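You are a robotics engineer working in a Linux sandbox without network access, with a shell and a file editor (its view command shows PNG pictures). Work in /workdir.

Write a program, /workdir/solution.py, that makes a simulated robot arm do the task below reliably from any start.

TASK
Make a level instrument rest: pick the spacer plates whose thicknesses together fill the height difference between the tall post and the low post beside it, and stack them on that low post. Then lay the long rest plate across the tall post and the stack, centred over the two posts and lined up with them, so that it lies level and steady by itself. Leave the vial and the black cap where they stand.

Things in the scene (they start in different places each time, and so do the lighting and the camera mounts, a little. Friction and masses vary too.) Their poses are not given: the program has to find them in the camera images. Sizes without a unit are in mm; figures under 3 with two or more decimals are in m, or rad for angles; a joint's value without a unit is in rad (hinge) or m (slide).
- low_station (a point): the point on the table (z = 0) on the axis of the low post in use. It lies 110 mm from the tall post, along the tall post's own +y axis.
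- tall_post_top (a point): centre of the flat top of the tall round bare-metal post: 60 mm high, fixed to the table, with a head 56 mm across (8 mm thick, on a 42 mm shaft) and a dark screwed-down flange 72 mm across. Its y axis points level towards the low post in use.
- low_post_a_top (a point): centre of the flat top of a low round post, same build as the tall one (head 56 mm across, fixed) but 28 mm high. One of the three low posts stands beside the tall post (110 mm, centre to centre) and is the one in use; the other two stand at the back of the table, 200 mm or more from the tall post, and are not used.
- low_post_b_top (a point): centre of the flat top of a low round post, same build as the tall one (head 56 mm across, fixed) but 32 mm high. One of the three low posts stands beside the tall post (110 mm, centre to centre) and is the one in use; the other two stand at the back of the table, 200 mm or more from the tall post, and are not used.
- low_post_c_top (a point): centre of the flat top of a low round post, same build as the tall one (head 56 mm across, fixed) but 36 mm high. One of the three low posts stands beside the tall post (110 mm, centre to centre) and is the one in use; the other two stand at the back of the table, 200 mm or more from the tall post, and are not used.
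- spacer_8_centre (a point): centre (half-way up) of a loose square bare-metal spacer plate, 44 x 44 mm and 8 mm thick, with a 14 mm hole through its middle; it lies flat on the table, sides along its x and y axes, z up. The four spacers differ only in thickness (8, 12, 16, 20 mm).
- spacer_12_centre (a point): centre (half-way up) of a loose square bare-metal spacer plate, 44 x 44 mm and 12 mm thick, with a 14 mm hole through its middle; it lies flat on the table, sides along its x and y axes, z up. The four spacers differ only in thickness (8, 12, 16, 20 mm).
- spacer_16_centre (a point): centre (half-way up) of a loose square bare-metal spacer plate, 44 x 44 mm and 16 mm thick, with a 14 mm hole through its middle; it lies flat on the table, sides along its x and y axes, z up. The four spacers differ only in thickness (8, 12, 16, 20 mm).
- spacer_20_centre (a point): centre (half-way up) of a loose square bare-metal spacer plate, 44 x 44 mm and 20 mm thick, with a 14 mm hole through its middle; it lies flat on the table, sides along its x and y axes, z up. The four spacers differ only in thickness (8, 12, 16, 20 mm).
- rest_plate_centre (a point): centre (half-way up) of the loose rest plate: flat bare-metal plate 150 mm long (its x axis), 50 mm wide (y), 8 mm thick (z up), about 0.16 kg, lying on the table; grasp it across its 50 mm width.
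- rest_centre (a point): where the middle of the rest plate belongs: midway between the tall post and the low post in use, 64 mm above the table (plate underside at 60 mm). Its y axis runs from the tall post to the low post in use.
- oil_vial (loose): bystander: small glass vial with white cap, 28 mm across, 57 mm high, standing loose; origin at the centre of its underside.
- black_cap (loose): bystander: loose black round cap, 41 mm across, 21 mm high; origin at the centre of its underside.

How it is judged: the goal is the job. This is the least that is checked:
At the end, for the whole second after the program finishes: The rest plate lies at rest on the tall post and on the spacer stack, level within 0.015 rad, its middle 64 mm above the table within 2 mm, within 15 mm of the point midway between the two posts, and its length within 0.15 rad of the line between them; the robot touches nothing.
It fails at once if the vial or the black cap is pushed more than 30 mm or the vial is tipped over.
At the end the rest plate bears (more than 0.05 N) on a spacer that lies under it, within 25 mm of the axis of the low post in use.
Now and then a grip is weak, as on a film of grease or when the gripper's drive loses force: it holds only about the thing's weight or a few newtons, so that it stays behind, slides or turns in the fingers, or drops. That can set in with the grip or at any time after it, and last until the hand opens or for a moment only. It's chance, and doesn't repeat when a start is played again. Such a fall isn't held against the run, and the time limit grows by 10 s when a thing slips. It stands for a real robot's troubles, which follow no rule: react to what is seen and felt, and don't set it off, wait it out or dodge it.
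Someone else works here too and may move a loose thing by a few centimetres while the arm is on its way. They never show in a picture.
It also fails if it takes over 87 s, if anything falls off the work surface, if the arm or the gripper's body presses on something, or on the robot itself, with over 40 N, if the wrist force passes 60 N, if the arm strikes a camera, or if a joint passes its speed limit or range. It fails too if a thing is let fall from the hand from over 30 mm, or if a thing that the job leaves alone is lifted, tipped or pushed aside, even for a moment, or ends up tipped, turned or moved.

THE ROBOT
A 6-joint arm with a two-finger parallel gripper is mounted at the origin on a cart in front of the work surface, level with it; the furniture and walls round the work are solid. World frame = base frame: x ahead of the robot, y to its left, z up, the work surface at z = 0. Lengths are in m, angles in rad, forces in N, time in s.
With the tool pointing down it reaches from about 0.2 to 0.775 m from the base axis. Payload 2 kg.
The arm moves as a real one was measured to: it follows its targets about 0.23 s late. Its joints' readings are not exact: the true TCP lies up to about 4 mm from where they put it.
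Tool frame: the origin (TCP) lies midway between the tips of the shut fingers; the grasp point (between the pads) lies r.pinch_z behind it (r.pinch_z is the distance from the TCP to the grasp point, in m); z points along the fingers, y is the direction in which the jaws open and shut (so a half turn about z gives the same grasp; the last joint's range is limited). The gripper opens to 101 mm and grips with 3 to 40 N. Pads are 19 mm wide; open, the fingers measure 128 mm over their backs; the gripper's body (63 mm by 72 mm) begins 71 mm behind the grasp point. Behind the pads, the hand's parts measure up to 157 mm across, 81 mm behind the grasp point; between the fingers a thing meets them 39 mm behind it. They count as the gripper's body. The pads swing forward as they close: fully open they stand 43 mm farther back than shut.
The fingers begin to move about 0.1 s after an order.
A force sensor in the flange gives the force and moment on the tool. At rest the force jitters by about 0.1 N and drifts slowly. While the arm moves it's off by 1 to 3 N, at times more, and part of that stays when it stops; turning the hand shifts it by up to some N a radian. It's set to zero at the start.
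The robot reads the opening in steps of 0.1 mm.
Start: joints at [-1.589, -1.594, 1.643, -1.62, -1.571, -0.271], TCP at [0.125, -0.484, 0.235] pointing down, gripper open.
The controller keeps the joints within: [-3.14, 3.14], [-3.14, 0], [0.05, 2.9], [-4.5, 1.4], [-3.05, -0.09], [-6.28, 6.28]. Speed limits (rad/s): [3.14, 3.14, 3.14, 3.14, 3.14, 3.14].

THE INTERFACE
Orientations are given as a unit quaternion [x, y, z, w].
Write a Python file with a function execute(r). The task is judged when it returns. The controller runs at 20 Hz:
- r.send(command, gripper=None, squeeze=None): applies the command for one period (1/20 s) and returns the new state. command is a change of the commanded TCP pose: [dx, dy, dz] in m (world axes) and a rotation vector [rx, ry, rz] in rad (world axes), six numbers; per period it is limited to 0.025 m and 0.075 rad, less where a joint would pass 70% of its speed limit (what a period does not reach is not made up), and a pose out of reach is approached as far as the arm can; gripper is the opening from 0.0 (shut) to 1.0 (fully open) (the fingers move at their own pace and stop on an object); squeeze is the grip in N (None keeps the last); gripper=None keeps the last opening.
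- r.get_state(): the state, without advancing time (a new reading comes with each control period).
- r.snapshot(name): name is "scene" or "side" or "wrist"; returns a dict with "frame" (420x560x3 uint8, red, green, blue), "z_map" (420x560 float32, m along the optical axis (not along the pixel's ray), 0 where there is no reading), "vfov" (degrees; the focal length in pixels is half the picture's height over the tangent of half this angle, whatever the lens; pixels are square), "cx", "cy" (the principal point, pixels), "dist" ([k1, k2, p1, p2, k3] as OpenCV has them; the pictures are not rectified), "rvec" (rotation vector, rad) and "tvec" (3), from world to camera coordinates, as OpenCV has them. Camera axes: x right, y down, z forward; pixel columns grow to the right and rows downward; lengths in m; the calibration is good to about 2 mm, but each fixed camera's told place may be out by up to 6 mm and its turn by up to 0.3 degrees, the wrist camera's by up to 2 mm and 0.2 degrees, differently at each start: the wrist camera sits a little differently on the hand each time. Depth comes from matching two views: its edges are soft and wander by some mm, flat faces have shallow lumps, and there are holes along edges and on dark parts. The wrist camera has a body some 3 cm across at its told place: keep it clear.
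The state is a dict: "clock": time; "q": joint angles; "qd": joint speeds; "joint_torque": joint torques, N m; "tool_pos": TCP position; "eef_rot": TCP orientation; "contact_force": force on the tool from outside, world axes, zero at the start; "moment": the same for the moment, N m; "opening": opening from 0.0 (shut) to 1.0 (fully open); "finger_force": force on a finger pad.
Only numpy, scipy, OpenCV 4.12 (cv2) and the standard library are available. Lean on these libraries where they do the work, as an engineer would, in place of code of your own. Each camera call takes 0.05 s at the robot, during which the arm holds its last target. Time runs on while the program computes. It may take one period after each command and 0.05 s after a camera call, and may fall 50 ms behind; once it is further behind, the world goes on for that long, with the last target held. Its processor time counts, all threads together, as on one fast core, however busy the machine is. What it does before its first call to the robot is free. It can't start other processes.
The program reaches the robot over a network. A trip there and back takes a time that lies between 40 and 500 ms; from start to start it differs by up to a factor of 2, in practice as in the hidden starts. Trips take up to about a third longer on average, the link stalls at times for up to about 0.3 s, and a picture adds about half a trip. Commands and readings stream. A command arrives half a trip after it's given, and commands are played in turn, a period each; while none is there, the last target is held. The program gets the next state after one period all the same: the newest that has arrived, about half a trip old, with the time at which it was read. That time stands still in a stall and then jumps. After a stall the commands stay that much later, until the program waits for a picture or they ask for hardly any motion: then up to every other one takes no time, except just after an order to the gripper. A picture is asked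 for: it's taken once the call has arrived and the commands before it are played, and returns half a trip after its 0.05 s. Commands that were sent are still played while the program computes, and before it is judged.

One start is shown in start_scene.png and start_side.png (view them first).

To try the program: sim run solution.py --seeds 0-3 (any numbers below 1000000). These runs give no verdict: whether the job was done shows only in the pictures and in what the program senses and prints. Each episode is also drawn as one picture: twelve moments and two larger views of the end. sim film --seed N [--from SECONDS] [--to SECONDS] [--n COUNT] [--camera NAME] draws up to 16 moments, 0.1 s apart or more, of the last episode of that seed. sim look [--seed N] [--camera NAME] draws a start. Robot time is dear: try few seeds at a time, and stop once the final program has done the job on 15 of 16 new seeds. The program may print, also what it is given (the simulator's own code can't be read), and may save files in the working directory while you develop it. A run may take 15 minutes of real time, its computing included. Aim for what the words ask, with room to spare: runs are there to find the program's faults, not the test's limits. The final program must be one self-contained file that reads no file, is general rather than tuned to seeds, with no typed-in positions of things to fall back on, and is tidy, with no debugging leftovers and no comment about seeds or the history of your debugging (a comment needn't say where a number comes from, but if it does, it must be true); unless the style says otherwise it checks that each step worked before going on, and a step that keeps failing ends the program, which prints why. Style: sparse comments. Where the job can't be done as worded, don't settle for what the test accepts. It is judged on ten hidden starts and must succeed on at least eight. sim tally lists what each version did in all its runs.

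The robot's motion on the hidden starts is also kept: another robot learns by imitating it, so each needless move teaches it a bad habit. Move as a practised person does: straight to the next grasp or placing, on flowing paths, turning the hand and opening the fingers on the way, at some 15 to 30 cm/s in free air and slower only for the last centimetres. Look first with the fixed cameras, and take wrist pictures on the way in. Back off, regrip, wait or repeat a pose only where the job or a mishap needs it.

View /workdir/start_scene.png

View /workdir/start_side.png

```bash
cd /workdir; ls -la; sim --help; sim run --help; sim look --help; sim film --help; nproc; python3 -c "import cv2,scipy,numpy;print(cv2.__version__,scipy.__version__,numpy.__version__)"; python3 -c "import matplotlib"
```

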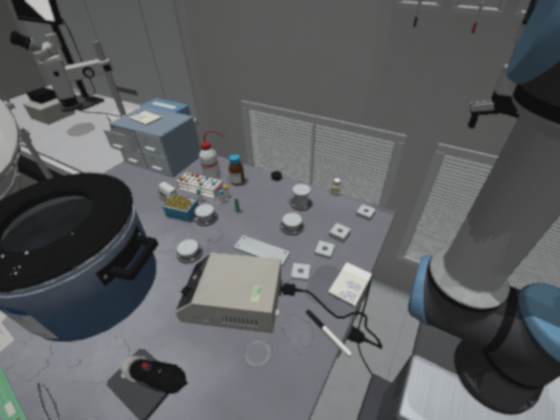

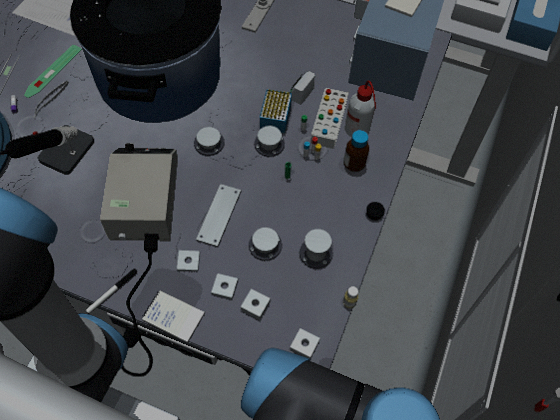

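```text
total 644
drwxr-xr-x  3 agent agent   4096 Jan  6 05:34 .
drwxr-xr-x 23 root  root    4096 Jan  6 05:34 ..
drwxr-xr-x  2 agent agent   4096 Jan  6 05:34 pics
-rw-r--r--  1 agent agent 249330 Jan  1  1970 start_scene.png
-rw-r--r--  1 agent agent 396617 Jan  1  1970 start_side.png
usage: sim [-h] {run,look,film,tally} ...

positional arguments:
  {run,look,film,tally}

options:
  -h, --help            show this help message and exit
usage: sim run [-h] [--seeds SEEDS] [--film] program

positional arguments:
  program

options:
  -h, --help     show this help message and exit
  --seeds SEEDS
  --film
usage: sim look [-h] [--seed SEED] [--camera CAMERA]

options:
  -h, --help       show this help message and exit
  --seed SEED
  --camera CAMERA
usage: sim film [-h] [--seed SEED] [--from START] [--to STOP] [--n N]
                [--camera CAMERA]

options:
  -h, --help       show this help message and exit
  --seed SEED
  --from START
  --to STOP
  --n N
  --camera CAMERA
4
4.12.0 1.16.1 2.3.5
Traceback (most recent call last):
  File "<string>", line 1, in <module>
    import matplotlib
ModuleNotFoundError: No module named 'matplotlib'
```

```bash
cd /workdir; mkdir -p data; cat > grab.py <<'E'
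import pickle, time, os, numpy as np
def execute(r):
    d={'state':r.get_state(),'pinch':r.pinch_z}
    for n in ('scene','side','wrist','side','scene'):
        d.setdefault(n,[]).append(r.snapshot(n))
        print(n, r.get_state()['clock'])
    k=len([f for f in os.listdir('/workdir/data') if f.startswith('g')])
    pickle.dump(d,open('/workdir/data/g%d_%d.pkl'%(k,os.getpid()),'wb'))
    print(k,d['state'],r.pinch_z,[a for a in dir(r) if not a.startswith('_')])
    for n in ('scene','side','wrist'):
        print(n,{k:v for k,v in d[n][0].items() if k not in('frame','z_map')})
E
time sim run grab.py --seeds 0-3; ls data pics; sim look --seed 1
```

```text
seed 0: ran (2.87 s)
  peaks (forces smoothed over 0.04 s; joint_speed as a share of its limit): {'wrist_N': 0.03, 'joint_speed': 0.0}
  printed:
    scene 0.2167
    side 0.5333
    wrist 0.85
    side 1.1667
    scene 1.475
    0 {'clock': 0.0, 'q': array([-1.589304, -1.5939  ,  1.6434  , -1.6203  , -1.5708  , -0.271308]), 'qd': array([ 0.00116108, -0.00047625, -0.0013785 , -0.00105221, -0.00084497,
           -0.00018484]), 'joint_torque': array([ 3.87299640e-02, -2.11341262e+01, -2.24964874e+01, -2.44323129e+00,
           -9.29867509e-03,  1.90613964e-02]), 'tool_pos': array([ 0.12506114, -0.48410025,  0.23499387]), 'eef_rot': array([ 7.90606178e-01, -6.12324972e-01, -3.75060288e-07,  2.57012600e-06]), 'contact_force': array([0., 0., 0.]), 'moment': array([-5.97932999e-05, -8.41310832e-04,  5.08917672e-04]), 'finger_force': 0.0, 'opening': 1.0003174603174603} 0.015 ['Unreachable', 'get_state', 'pinch_z', 'send', 'snapshot']
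    scene {'vfov': 71.05026095994319, 'cx': 281.8951193919361, 'cy': 210.27287738300066, 'dist': array([-0.04336526,  0.        ,  0.        ,  0.        ,  0.        ]), 'rvec': array([ 0.6368309 , -2.59530427,  1.18192884]), 'tvec': array([0.40763169, 0.3176471 , 0.55586416])}
    side {'vfov': 36.07897896707553, 'cx': 268.080522946185, 'cy': 214.11899788469478, 'dist': array([-0.05514379,  0.        ,  0.        ,  0.        ,  0.        ]), 'rvec': array([ 2.17745314, -1.56110369,  0.40331407]), 'tvec': array([-0.35012983,  0.45155394,  1.13726982])}
    wrist {'vfov': 48.740349565053194, 'cx': 278.23465180858335, 'cy': 215.7950910135501, 'dist': array([-0.06382245,  0.        ,  0.        ,  0.        ,  0.        ]), 'rvec': array([-0.38419206,  3.01636931,  0.57488873]), 'tvec': array([-0.00943409,  0.3895728 ,  0.59285622])}
seed 1: ran (3.01 s)
  peaks (forces smoothed over 0.04 s; joint_speed as a share of its limit): {'wrist_N': 0.03, 'joint_speed': 0.0}
  printed:
    scene 0.2333
    side 0.5833
    wrist 0.925
    side 1.2667
    scene 1.6167
    1 {'clock': 0.0, 'q': array([-1.589304, -1.5939  ,  1.6434  , -1.6203  , -1.5708  , -0.271296]), 'qd': array([-0.00016   ,  0.00045502, -0.00109674, -0.00033663,  0.00283118,
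            0.00148206]), 'joint_torque': array([  0.04906746, -21.196637  , -22.47289364,  -2.43615187,
             0.04337892,   0.04438544]), 'tool_pos': array([ 0.12506114, -0.48410025,  0.23499387]), 'eef_rot': array([ 7.90602504e-01, -6.12329716e-01, -3.75044867e-07,  2.57012825e-06]), 'contact_force': array([0., 0., 0.]), 'moment': array([0.00975127, 0.00650047, 0.00367439]), 'finger_force': 0.0, 'opening': 1.0003174603174603} 0.015 ['Unreachable', 'get_state', 'pinch_z', 'send', 'snapshot']
    scene {'vfov': 71.05026095994319, 'cx': 281.8951193919361, 'cy': 210.27287738300066, 'dist': array([-0.04336526,  0.        ,  0.        ,  0.        ,  0.        ]), 'rvec': array([ 0.7223189 , -2.56826572,  1.16740686]), 'tvec': array([0.43411693, 0.33245555, 0.55023964])}
    side {'vfov': 36.07897896707553, 'cx': 268.080522946185, 'cy': 214.11899788469478, 'dist': array([-0.05514379,  0.        ,  0.        ,  0.        ,  0.        ]), 'rvec': array([ 2.20351988, -1.5735485 ,  0.39441471]), 'tvec': array([-0.3617581 ,  0.44570699,  1.15819084])}
    wrist {'vfov': 48.740349565053194, 'cx': 278.23465180858335, 'cy': 215.7950910135501, 'dist': array([-0.06382245,  0.        ,  0.        ,  0.        ,  0.        ]), 'rvec': array([-0.38419205,  3.01636929,  0.57488876]), 'tvec': array([-0.00943265,  0.38957267,  0.59285719])}
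seed 2: ran (3.09 s)
  peaks (forces smoothed over 0.04 s; joint_speed as a share of its limit): {'wrist_N': 0.03, 'joint_speed': 0.0}
  printed:
    scene 0.2583
    side 0.6167
    wrist 0.9833
    side 1.325
    scene 1.6917
    2 {'clock': 0.0, 'q': array([-1.589292, -1.5939  ,  1.6434  , -1.6203  , -1.5708  , -0.271296]), 'qd': array([-0.00039823, -0.00073774,  0.00174946,  0.00043215,  0.00190551,
           -0.00158956]), 'joint_torque': array([ 3.89012155e-02, -2.12386575e+01, -2.24983503e+01, -2.44418161e+00,
           -4.97313748e-03, -3.43454102e-02]), 'tool_pos': array([ 0.12506694, -0.48409875,  0.23499387]), 'eef_rot': array([ 7.90606178e-01, -6.12324972e-01, -3.75029446e-07,  2.57013050e-06]), 'contact_force': array([0., 0., 0.]), 'moment': array([-0.00014969,  0.00141665,  0.00106828]), 'finger_force': 0.0, 'opening': 1.0003174603174603} 0.015 ['Unreachable', 'get_state', 'pinch_z', 'send', 'snapshot']
    scene {'vfov': 71.05026095994319, 'cx': 281.8951193919361, 'cy': 210.27287738300066, 'dist': array([-0.04336526,  0.        ,  0.        ,  0.        ,  0.        ]), 'rvec': array([ 0.70744277, -2.58412117,  1.17225659]), 'tvec': array([0.39993294, 0.3359611 , 0.55793012])}
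    side {'vfov': 36.07897896707553, 'cx': 268.080522946185, 'cy': 214.11899788469478, 'dist': array([-0.05514379,  0.        ,  0.        ,  0.        ,  0.        ]), 'rvec': array([ 2.20019162, -1.51105945,  0.3953776 ]), 'tvec': array([-0.35097524,  0.47388476,  1.14668297])}
    wrist {'vfov': 48.740349565053194, 'cx': 278.23465180858335, 'cy': 215.7950910135501, 'dist': array([-0.06382245,  0.        ,  0.        ,  0.        ,  0.        ]), 'rvec': array([-0.38419233,  3.01636922,  0.57488859]), 'tvec': array([-0.00943595,  0.38956965,  0.59285988])}
seed 3: ran (3.4 s)
  peaks (forces smoothed over 0.04 s; joint_speed as a share of its limit): {'wrist_N': 0.03, 'joint_speed': 0.0}
  printed:
    scene 0.2833
    side 0.7083
    wrist 1.1083
    side 1.5333
    scene 1.975
    3 {'clock': 0.0, 'q': array([-1.589304, -1.5939  ,  1.6434  , -1.6203  , -1.5708  , -0.271296]), 'qd': array([-0.00071284,  0.00107276,  0.00074368,  0.00081243,  0.00037055,
           -0.00114093]), 'joint_torque': array([-9.97328191e-04, -2.13092560e+01, -2.25090898e+01, -2.39070010e+00,
            1.75220165e-02, -6.84301001e-03]), 'tool_pos': array([ 0.12506114, -0.48410025,  0.23499387]), 'eef_rot': array([ 7.90602504e-01, -6.12329716e-01, -3.75044867e-07,  2.57012825e-06]), 'contact_force': array([0., 0., 0.]), 'moment': array([-0.00767663,  0.00120237,  0.00585209]), 'finger_force': 0.0, 'opening': 1.0003174603174603} 0.015 ['Unreachable', 'get_state', 'pinch_z', 'send', 'snapshot']
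    scene {'vfov': 71.05026095994319, 'cx': 281.8951193919361, 'cy': 210.27287738300066, 'dist': array([-0.04336526,  0.        ,  0.        ,  0.        ,  0.        ]), 'rvec': array([ 0.74036159, -2.57966667,  1.17846472]), 'tvec': array([0.40769126, 0.34588803, 0.56320024])}
    side {'vfov': 36.07897896707553, 'cx': 268.080522946185, 'cy': 214.11899788469478, 'dist': array([-0.05514379,  0.        ,  0.        ,  0.        ,  0.        ]), 'rvec': array([ 2.24151217, -1.46645042,  0.42018388]), 'tvec': array([-0.37646219,  0.43441254,  1.1523387 ])}
    wrist {'vfov': 48.740349565053194, 'cx': 278.23465180858335, 'cy': 215.7950910135501, 'dist': array([-0.06382245,  0.        ,  0.        ,  0.        ,  0.        ]), 'rvec': array([-0.38419216,  3.01636916,  0.57488871]), 'tvec': array([-0.00943506,  0.3895723 ,  0.59285646])}
4 run
data:
g0_870.pkl
g1_868.pkl
g2_869.pkl
g3_872.pkl

pics:
picture: /workdir/pics/look_1.png

real	0m10.031s
user	0m0.027s
sys	0m0.004s
```

```bash
cd /workdir; cat > vis.py <<'E'
import pickle,glob,numpy as np,cv2
def cloud(s):
    f=210/np.tan(np.radians(s['vfov'])/2)
    K=np.array([[f,0,s['cx']],[0,f,s['cy']],[0,0,1]])
    u,v=np.meshgrid(np.arange(560.),np.arange(420.))
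    n=cv2.undistortPoints(np.stack([u,v],-1).reshape(-1,1,2),K,s['dist']).reshape(420,560,2)
    z=s['z_map']
    P=np.dstack([n*z[...,None],z])
    R=cv2.Rodrigues(s['rvec'])[0]
    return (P-s['tvec'])@R, -R.T@s['tvec'],K,R
def hcol(P,z,lo=-0.01,hi=0.07):
    h=cv2.applyColorMap(np.clip((P[...,2]-lo)/(hi-lo)*255,0,255).astype('u1'),cv2.COLORMAP_TURBO); h[z==0]=0
    return h
def ortho(s,z=0.0,x=(0.1,0.8),y=(-0.75,0.1),res=0.001):
    _,c,K,R=cloud(s)
    X,Y=np.meshgrid(np.arange(*x,res),np.arange(y[1],y[0],-res))
    p=cv2.projectPoints(np.dstack([X,Y,X*0+z]).reshape(-1,3),s['rvec'],s['tvec'],K,s['dist'])[0].reshape(*X.shape,2).astype('f4')
    return cv2.remap(s['frame'][...,::-1],p[...,0],p[...,1],cv2.INTER_CUBIC)
if __name__=='__main__':
  for i,f in enumerate(sorted(glob.glob('data/g*.pkl'))):
    d=pickle.load(open(f,'rb'))
    rows=[]
    for n in('scene','side','wrist'):
        s=d[n][0];P,c,K,R=cloud(s);print(n,c,R[2])
        rows.append(np.vstack([s['frame'][...,::-1],hcol(P,s['z_map'])]))
    cv2.imwrite('pics/v%d.png'%i,np.hstack(rows))
    cv2.imwrite('pics/o%d.png'%i,np.hstack([ortho(d['side'][0]),ortho(d['scene'][0])]))
E
python3 vis.py
```

View /workdir/pics/v0.png

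View /workdir/pics/v2.png

View /workdir/pics/o1.png

View /workdir/pics/look_1.png

```text
scene [0.24872353 0.3749213  0.61124371] [ 0.36766832 -0.66243371 -0.65268797]
side [-0.04969312 -0.40385973  1.20594461] [ 0.46958199  0.17295214 -0.86578306]
wrist [ 0.13617394 -0.56418747  0.40802404] [-0.09188336  0.35611823 -0.9299125 ]
scene [0.26489463 0.39330613 0.61391285] [ 0.39684317 -0.6413977  -0.65660071]
side [-0.03211082 -0.39886812  1.22914718] [ 0.44951854  0.15848153 -0.87909993]
wrist [ 0.13617539 -0.56418735  0.40802498] [-0.09188338  0.35611825 -0.92991249]
scene [0.24405857 0.37462133 0.61983587] [ 0.38203784 -0.64796537 -0.65892941]
side [-0.02703175 -0.40392078  1.22423425] [ 0.46765176  0.19360786 -0.86244874]
wrist [ 0.13617186 -0.56418635  0.40802865] [-0.09188347  0.35611813 -0.92991252]
scene [0.25361155 0.38629746 0.62409988] [ 0.38471366 -0.6471073  -0.65821542]
side [-0.05007914 -0.4063775   1.22093076] [ 0.47014726  0.18482042 -0.86301968]
wrist [ 0.136173   -0.56418733  0.40802444] [-0.09188351  0.35611821 -0.92991249]
```

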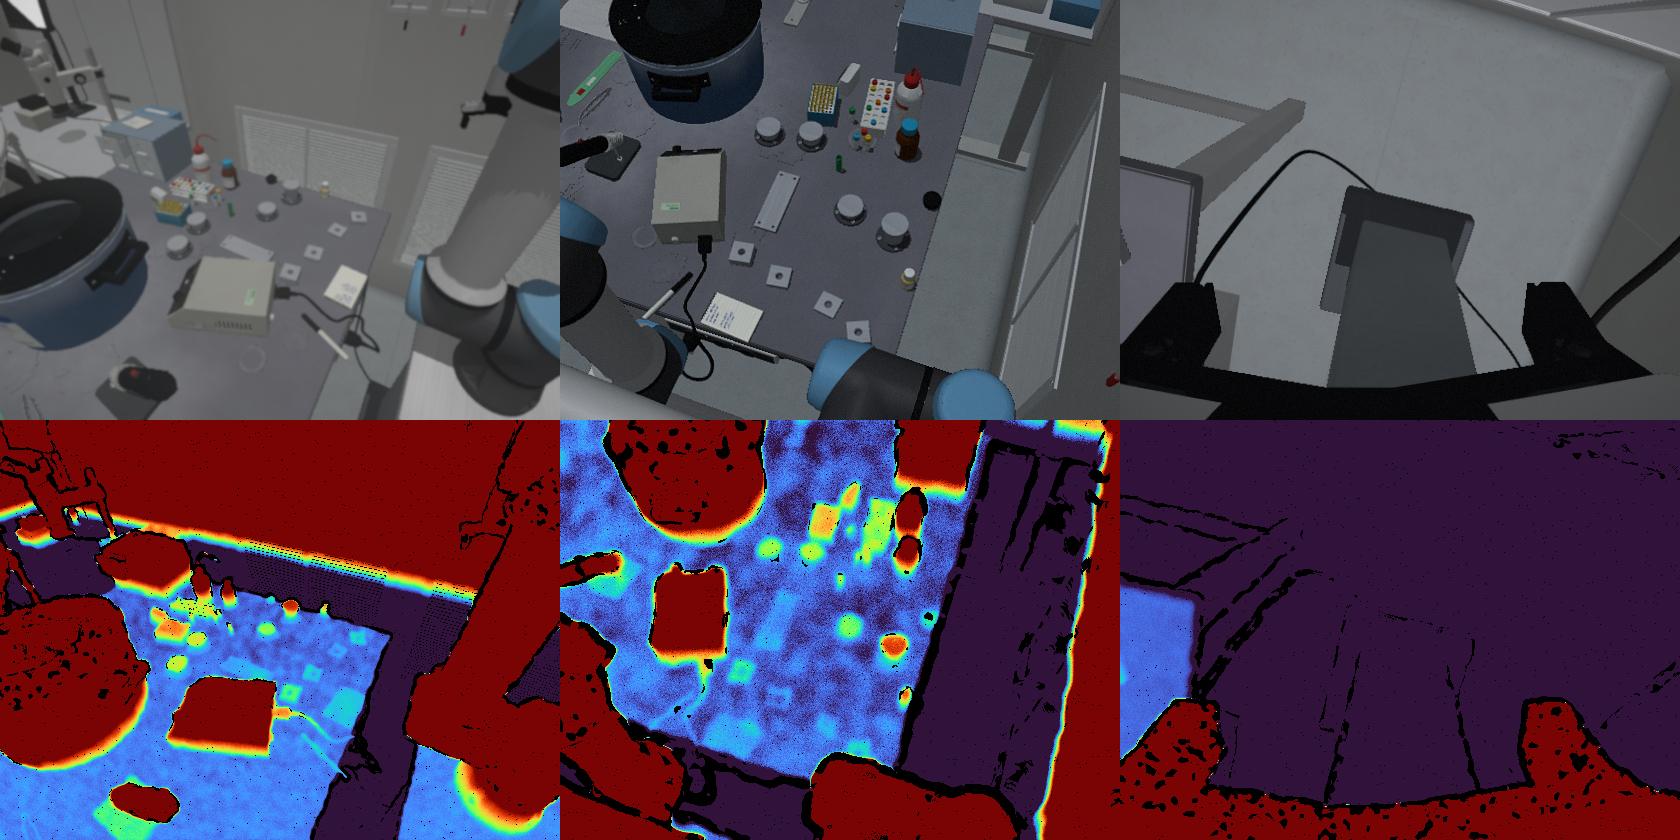

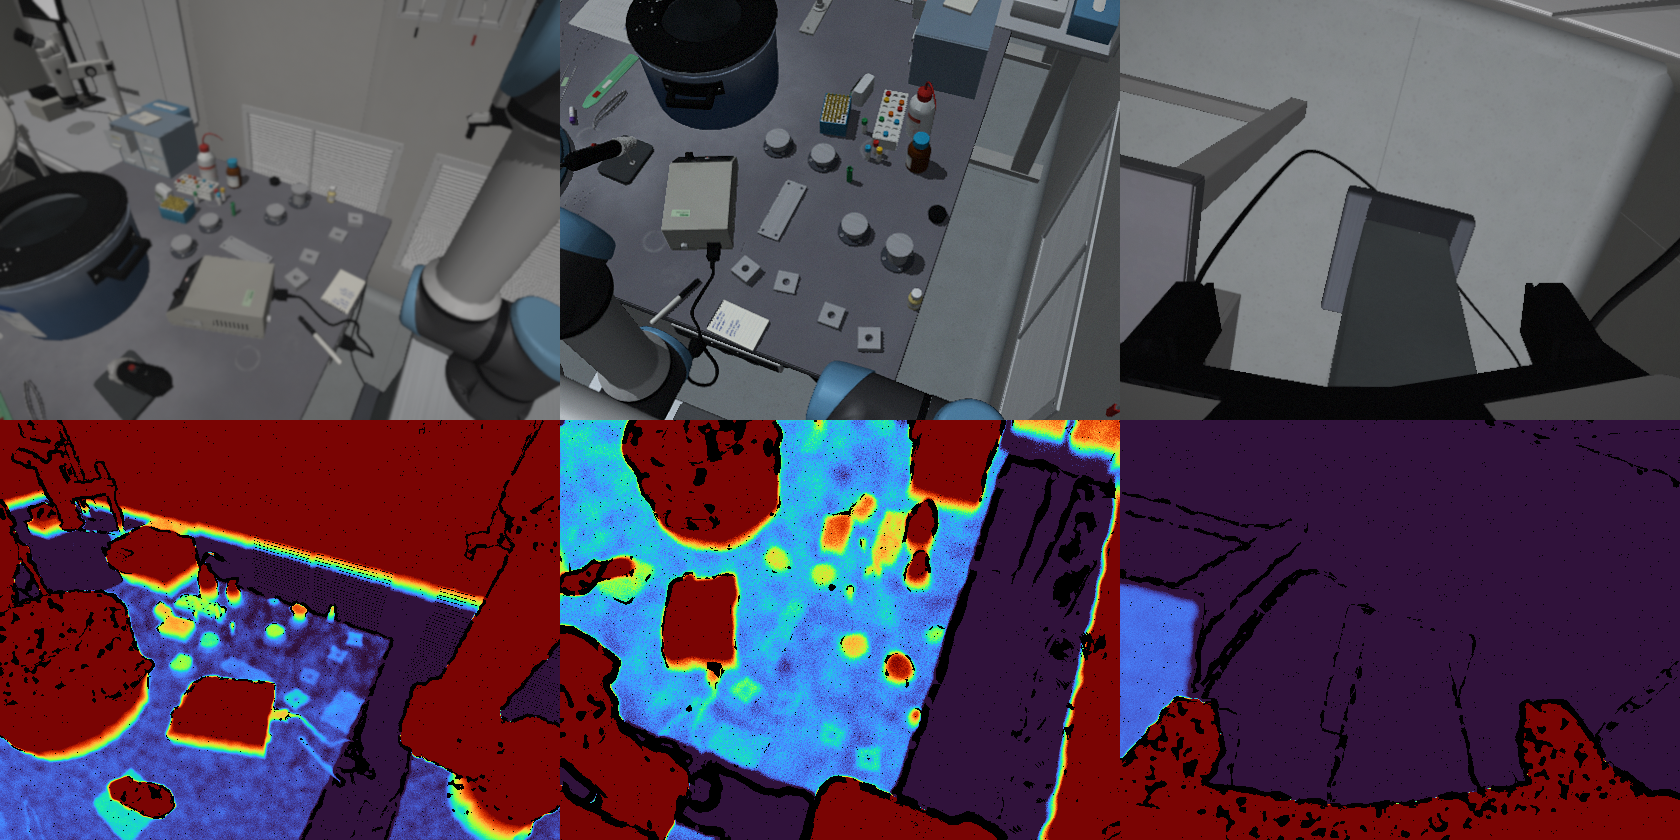

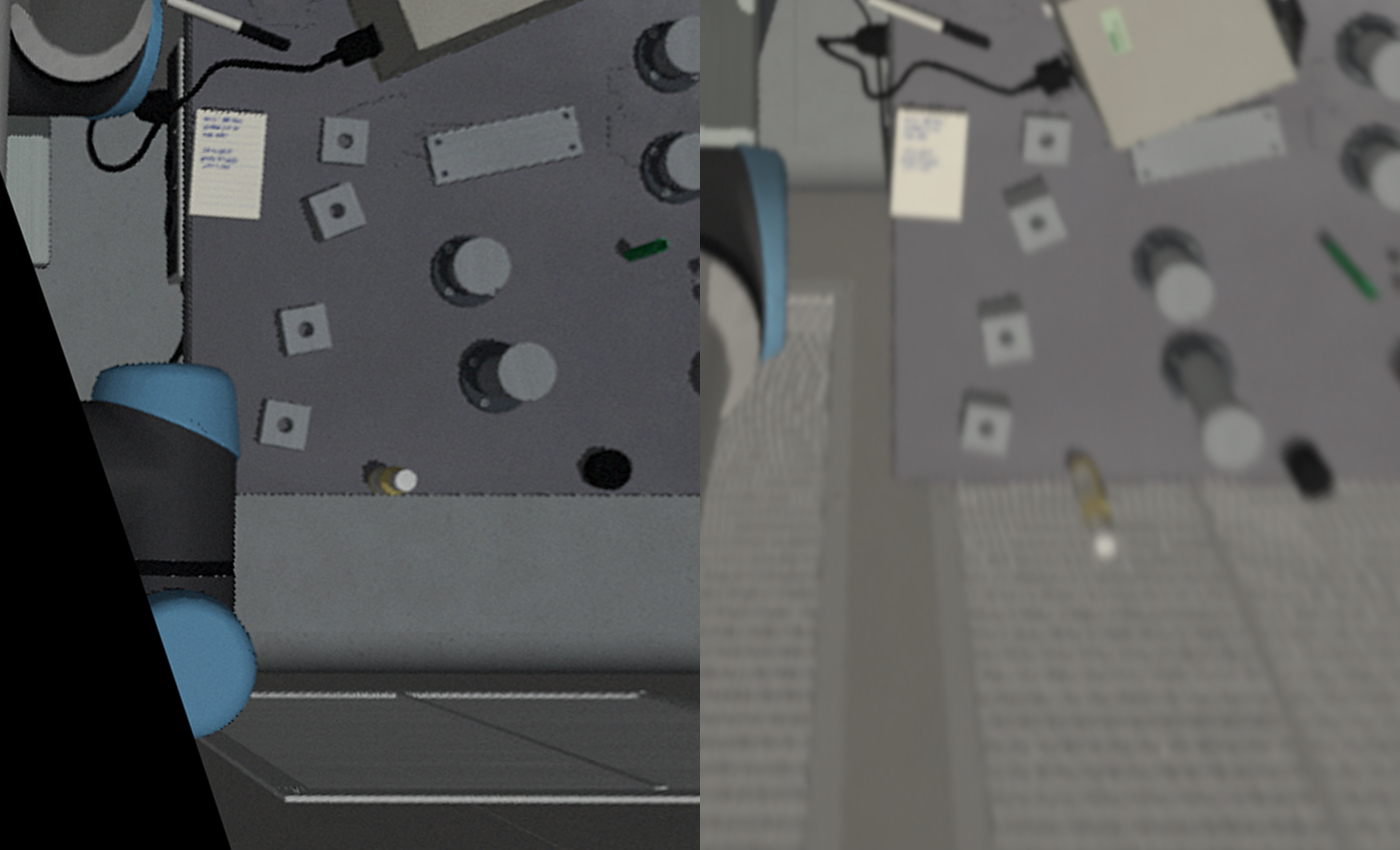

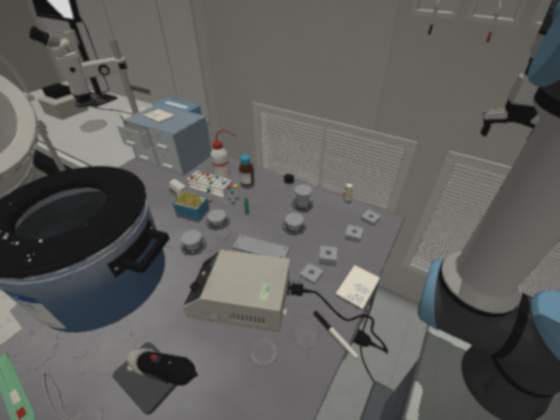

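```bash
cd /workdir; cat > grab.py <<'E'
import pickle, os, time
def execute(r):
    d={}
    for n in ('scene','side'):
        d[n]=[r.snapshot(n)]
    pickle.dump(d,open('/workdir/data/h%d.pkl'%(time.time_ns()),'wb'))
    print(d['side'][0]['tvec'])
E
sim run grab.py --seeds 4-15 | grep -v -e peaks -e printed; cat > v2.py <<'E'
from vis import *
fs=sorted(glob.glob('data/g*.pkl'))+sorted(glob.glob('data/h*.pkl'))
ims=[]
for f in fs:
    d=pickle.load(open(f,'rb')); print(f,d['side'][0]['tvec'])
    ims.append(cv2.convertScaleAbs(ortho(d['side'][0],x=(0.25,0.9),y=(-0.43,0.13),res=0.0015),alpha=1.4))
cv2.imwrite('pics/all.png',np.vstack([np.hstack(ims[i:i+4]) for i in range(0,16,4)]))
E
python3 v2.py
```

View /workdir/pics/all.png

```text
seed 4: ran (2.0 s)
    [-0.37024243  0.46076339  1.15010588]
seed 5: ran (2.17 s)
    [-0.35444528  0.44354082  1.14965692]
seed 6: ran (1.88 s)
    [-0.36197233  0.4424722   1.16443482]
seed 7: ran (1.82 s)
    [-0.38265435  0.42888046  1.13632715]
seed 8: ran (1.92 s)
    [-0.35906135  0.46791257  1.14227573]
seed 9: ran (1.82 s)
    [-0.37937089  0.43762732  1.14716704]
seed 10: ran (1.92 s)
    [-0.35521244  0.44083588  1.13217101]
seed 11: ran (1.82 s)
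    [-0.3646689   0.44630521  1.14086979]
seed 12: ran (1.9 s)
    [-0.37531054  0.45447624  1.15251983]
seed 13: ran (2.12 s)
    [-0.36958183  0.46251737  1.13698032]
seed 14: ran (1.92 s)
    [-0.3757555   0.45315351  1.12702503]
seed 15: ran (2.14 s)
    [-0.36903249  0.46288313  1.15068568]
12 run
data/g0_870.pkl [-0.35012983  0.45155394  1.13726982]
data/g1_868.pkl [-0.3617581   0.44570699  1.15819084]
data/g2_869.pkl [-0.35097524  0.47388476  1.14668297]
data/g3_872.pkl [-0.37646219  0.43441254  1.1523387 ]
data/h1799213799555480729.pkl [-0.36197233  0.4424722   1.16443482]
data/h1799213799609530347.pkl [-0.38265435  0.42888046  1.13632715]
data/h1799213799646656424.pkl [-0.37024243  0.46076339  1.15010588]
data/h1799213799803464136.pkl [-0.35444528  0.44354082  1.14965692]
data/h1799213804234784496.pkl [-0.35521244  0.44083588  1.13217101]
data/h1799213804498322344.pkl [-0.35906135  0.46791257  1.14227573]
data/h1799213804574709709.pkl [-0.37937089  0.43762732  1.14716704]
data/h1799213804670295557.pkl [-0.3646689   0.44630521  1.14086979]
data/h1799213808928301723.pkl [-0.37531054  0.45447624  1.15251983]
data/h1799213809446826094.pkl [-0.3757555   0.45315351  1.12702503]
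data/h1799213809516388333.pkl [-0.36958183  0.46251737  1.13698032]
data/h1799213810058344621.pkl [-0.36903249  0.46288313  1.15068568]
```

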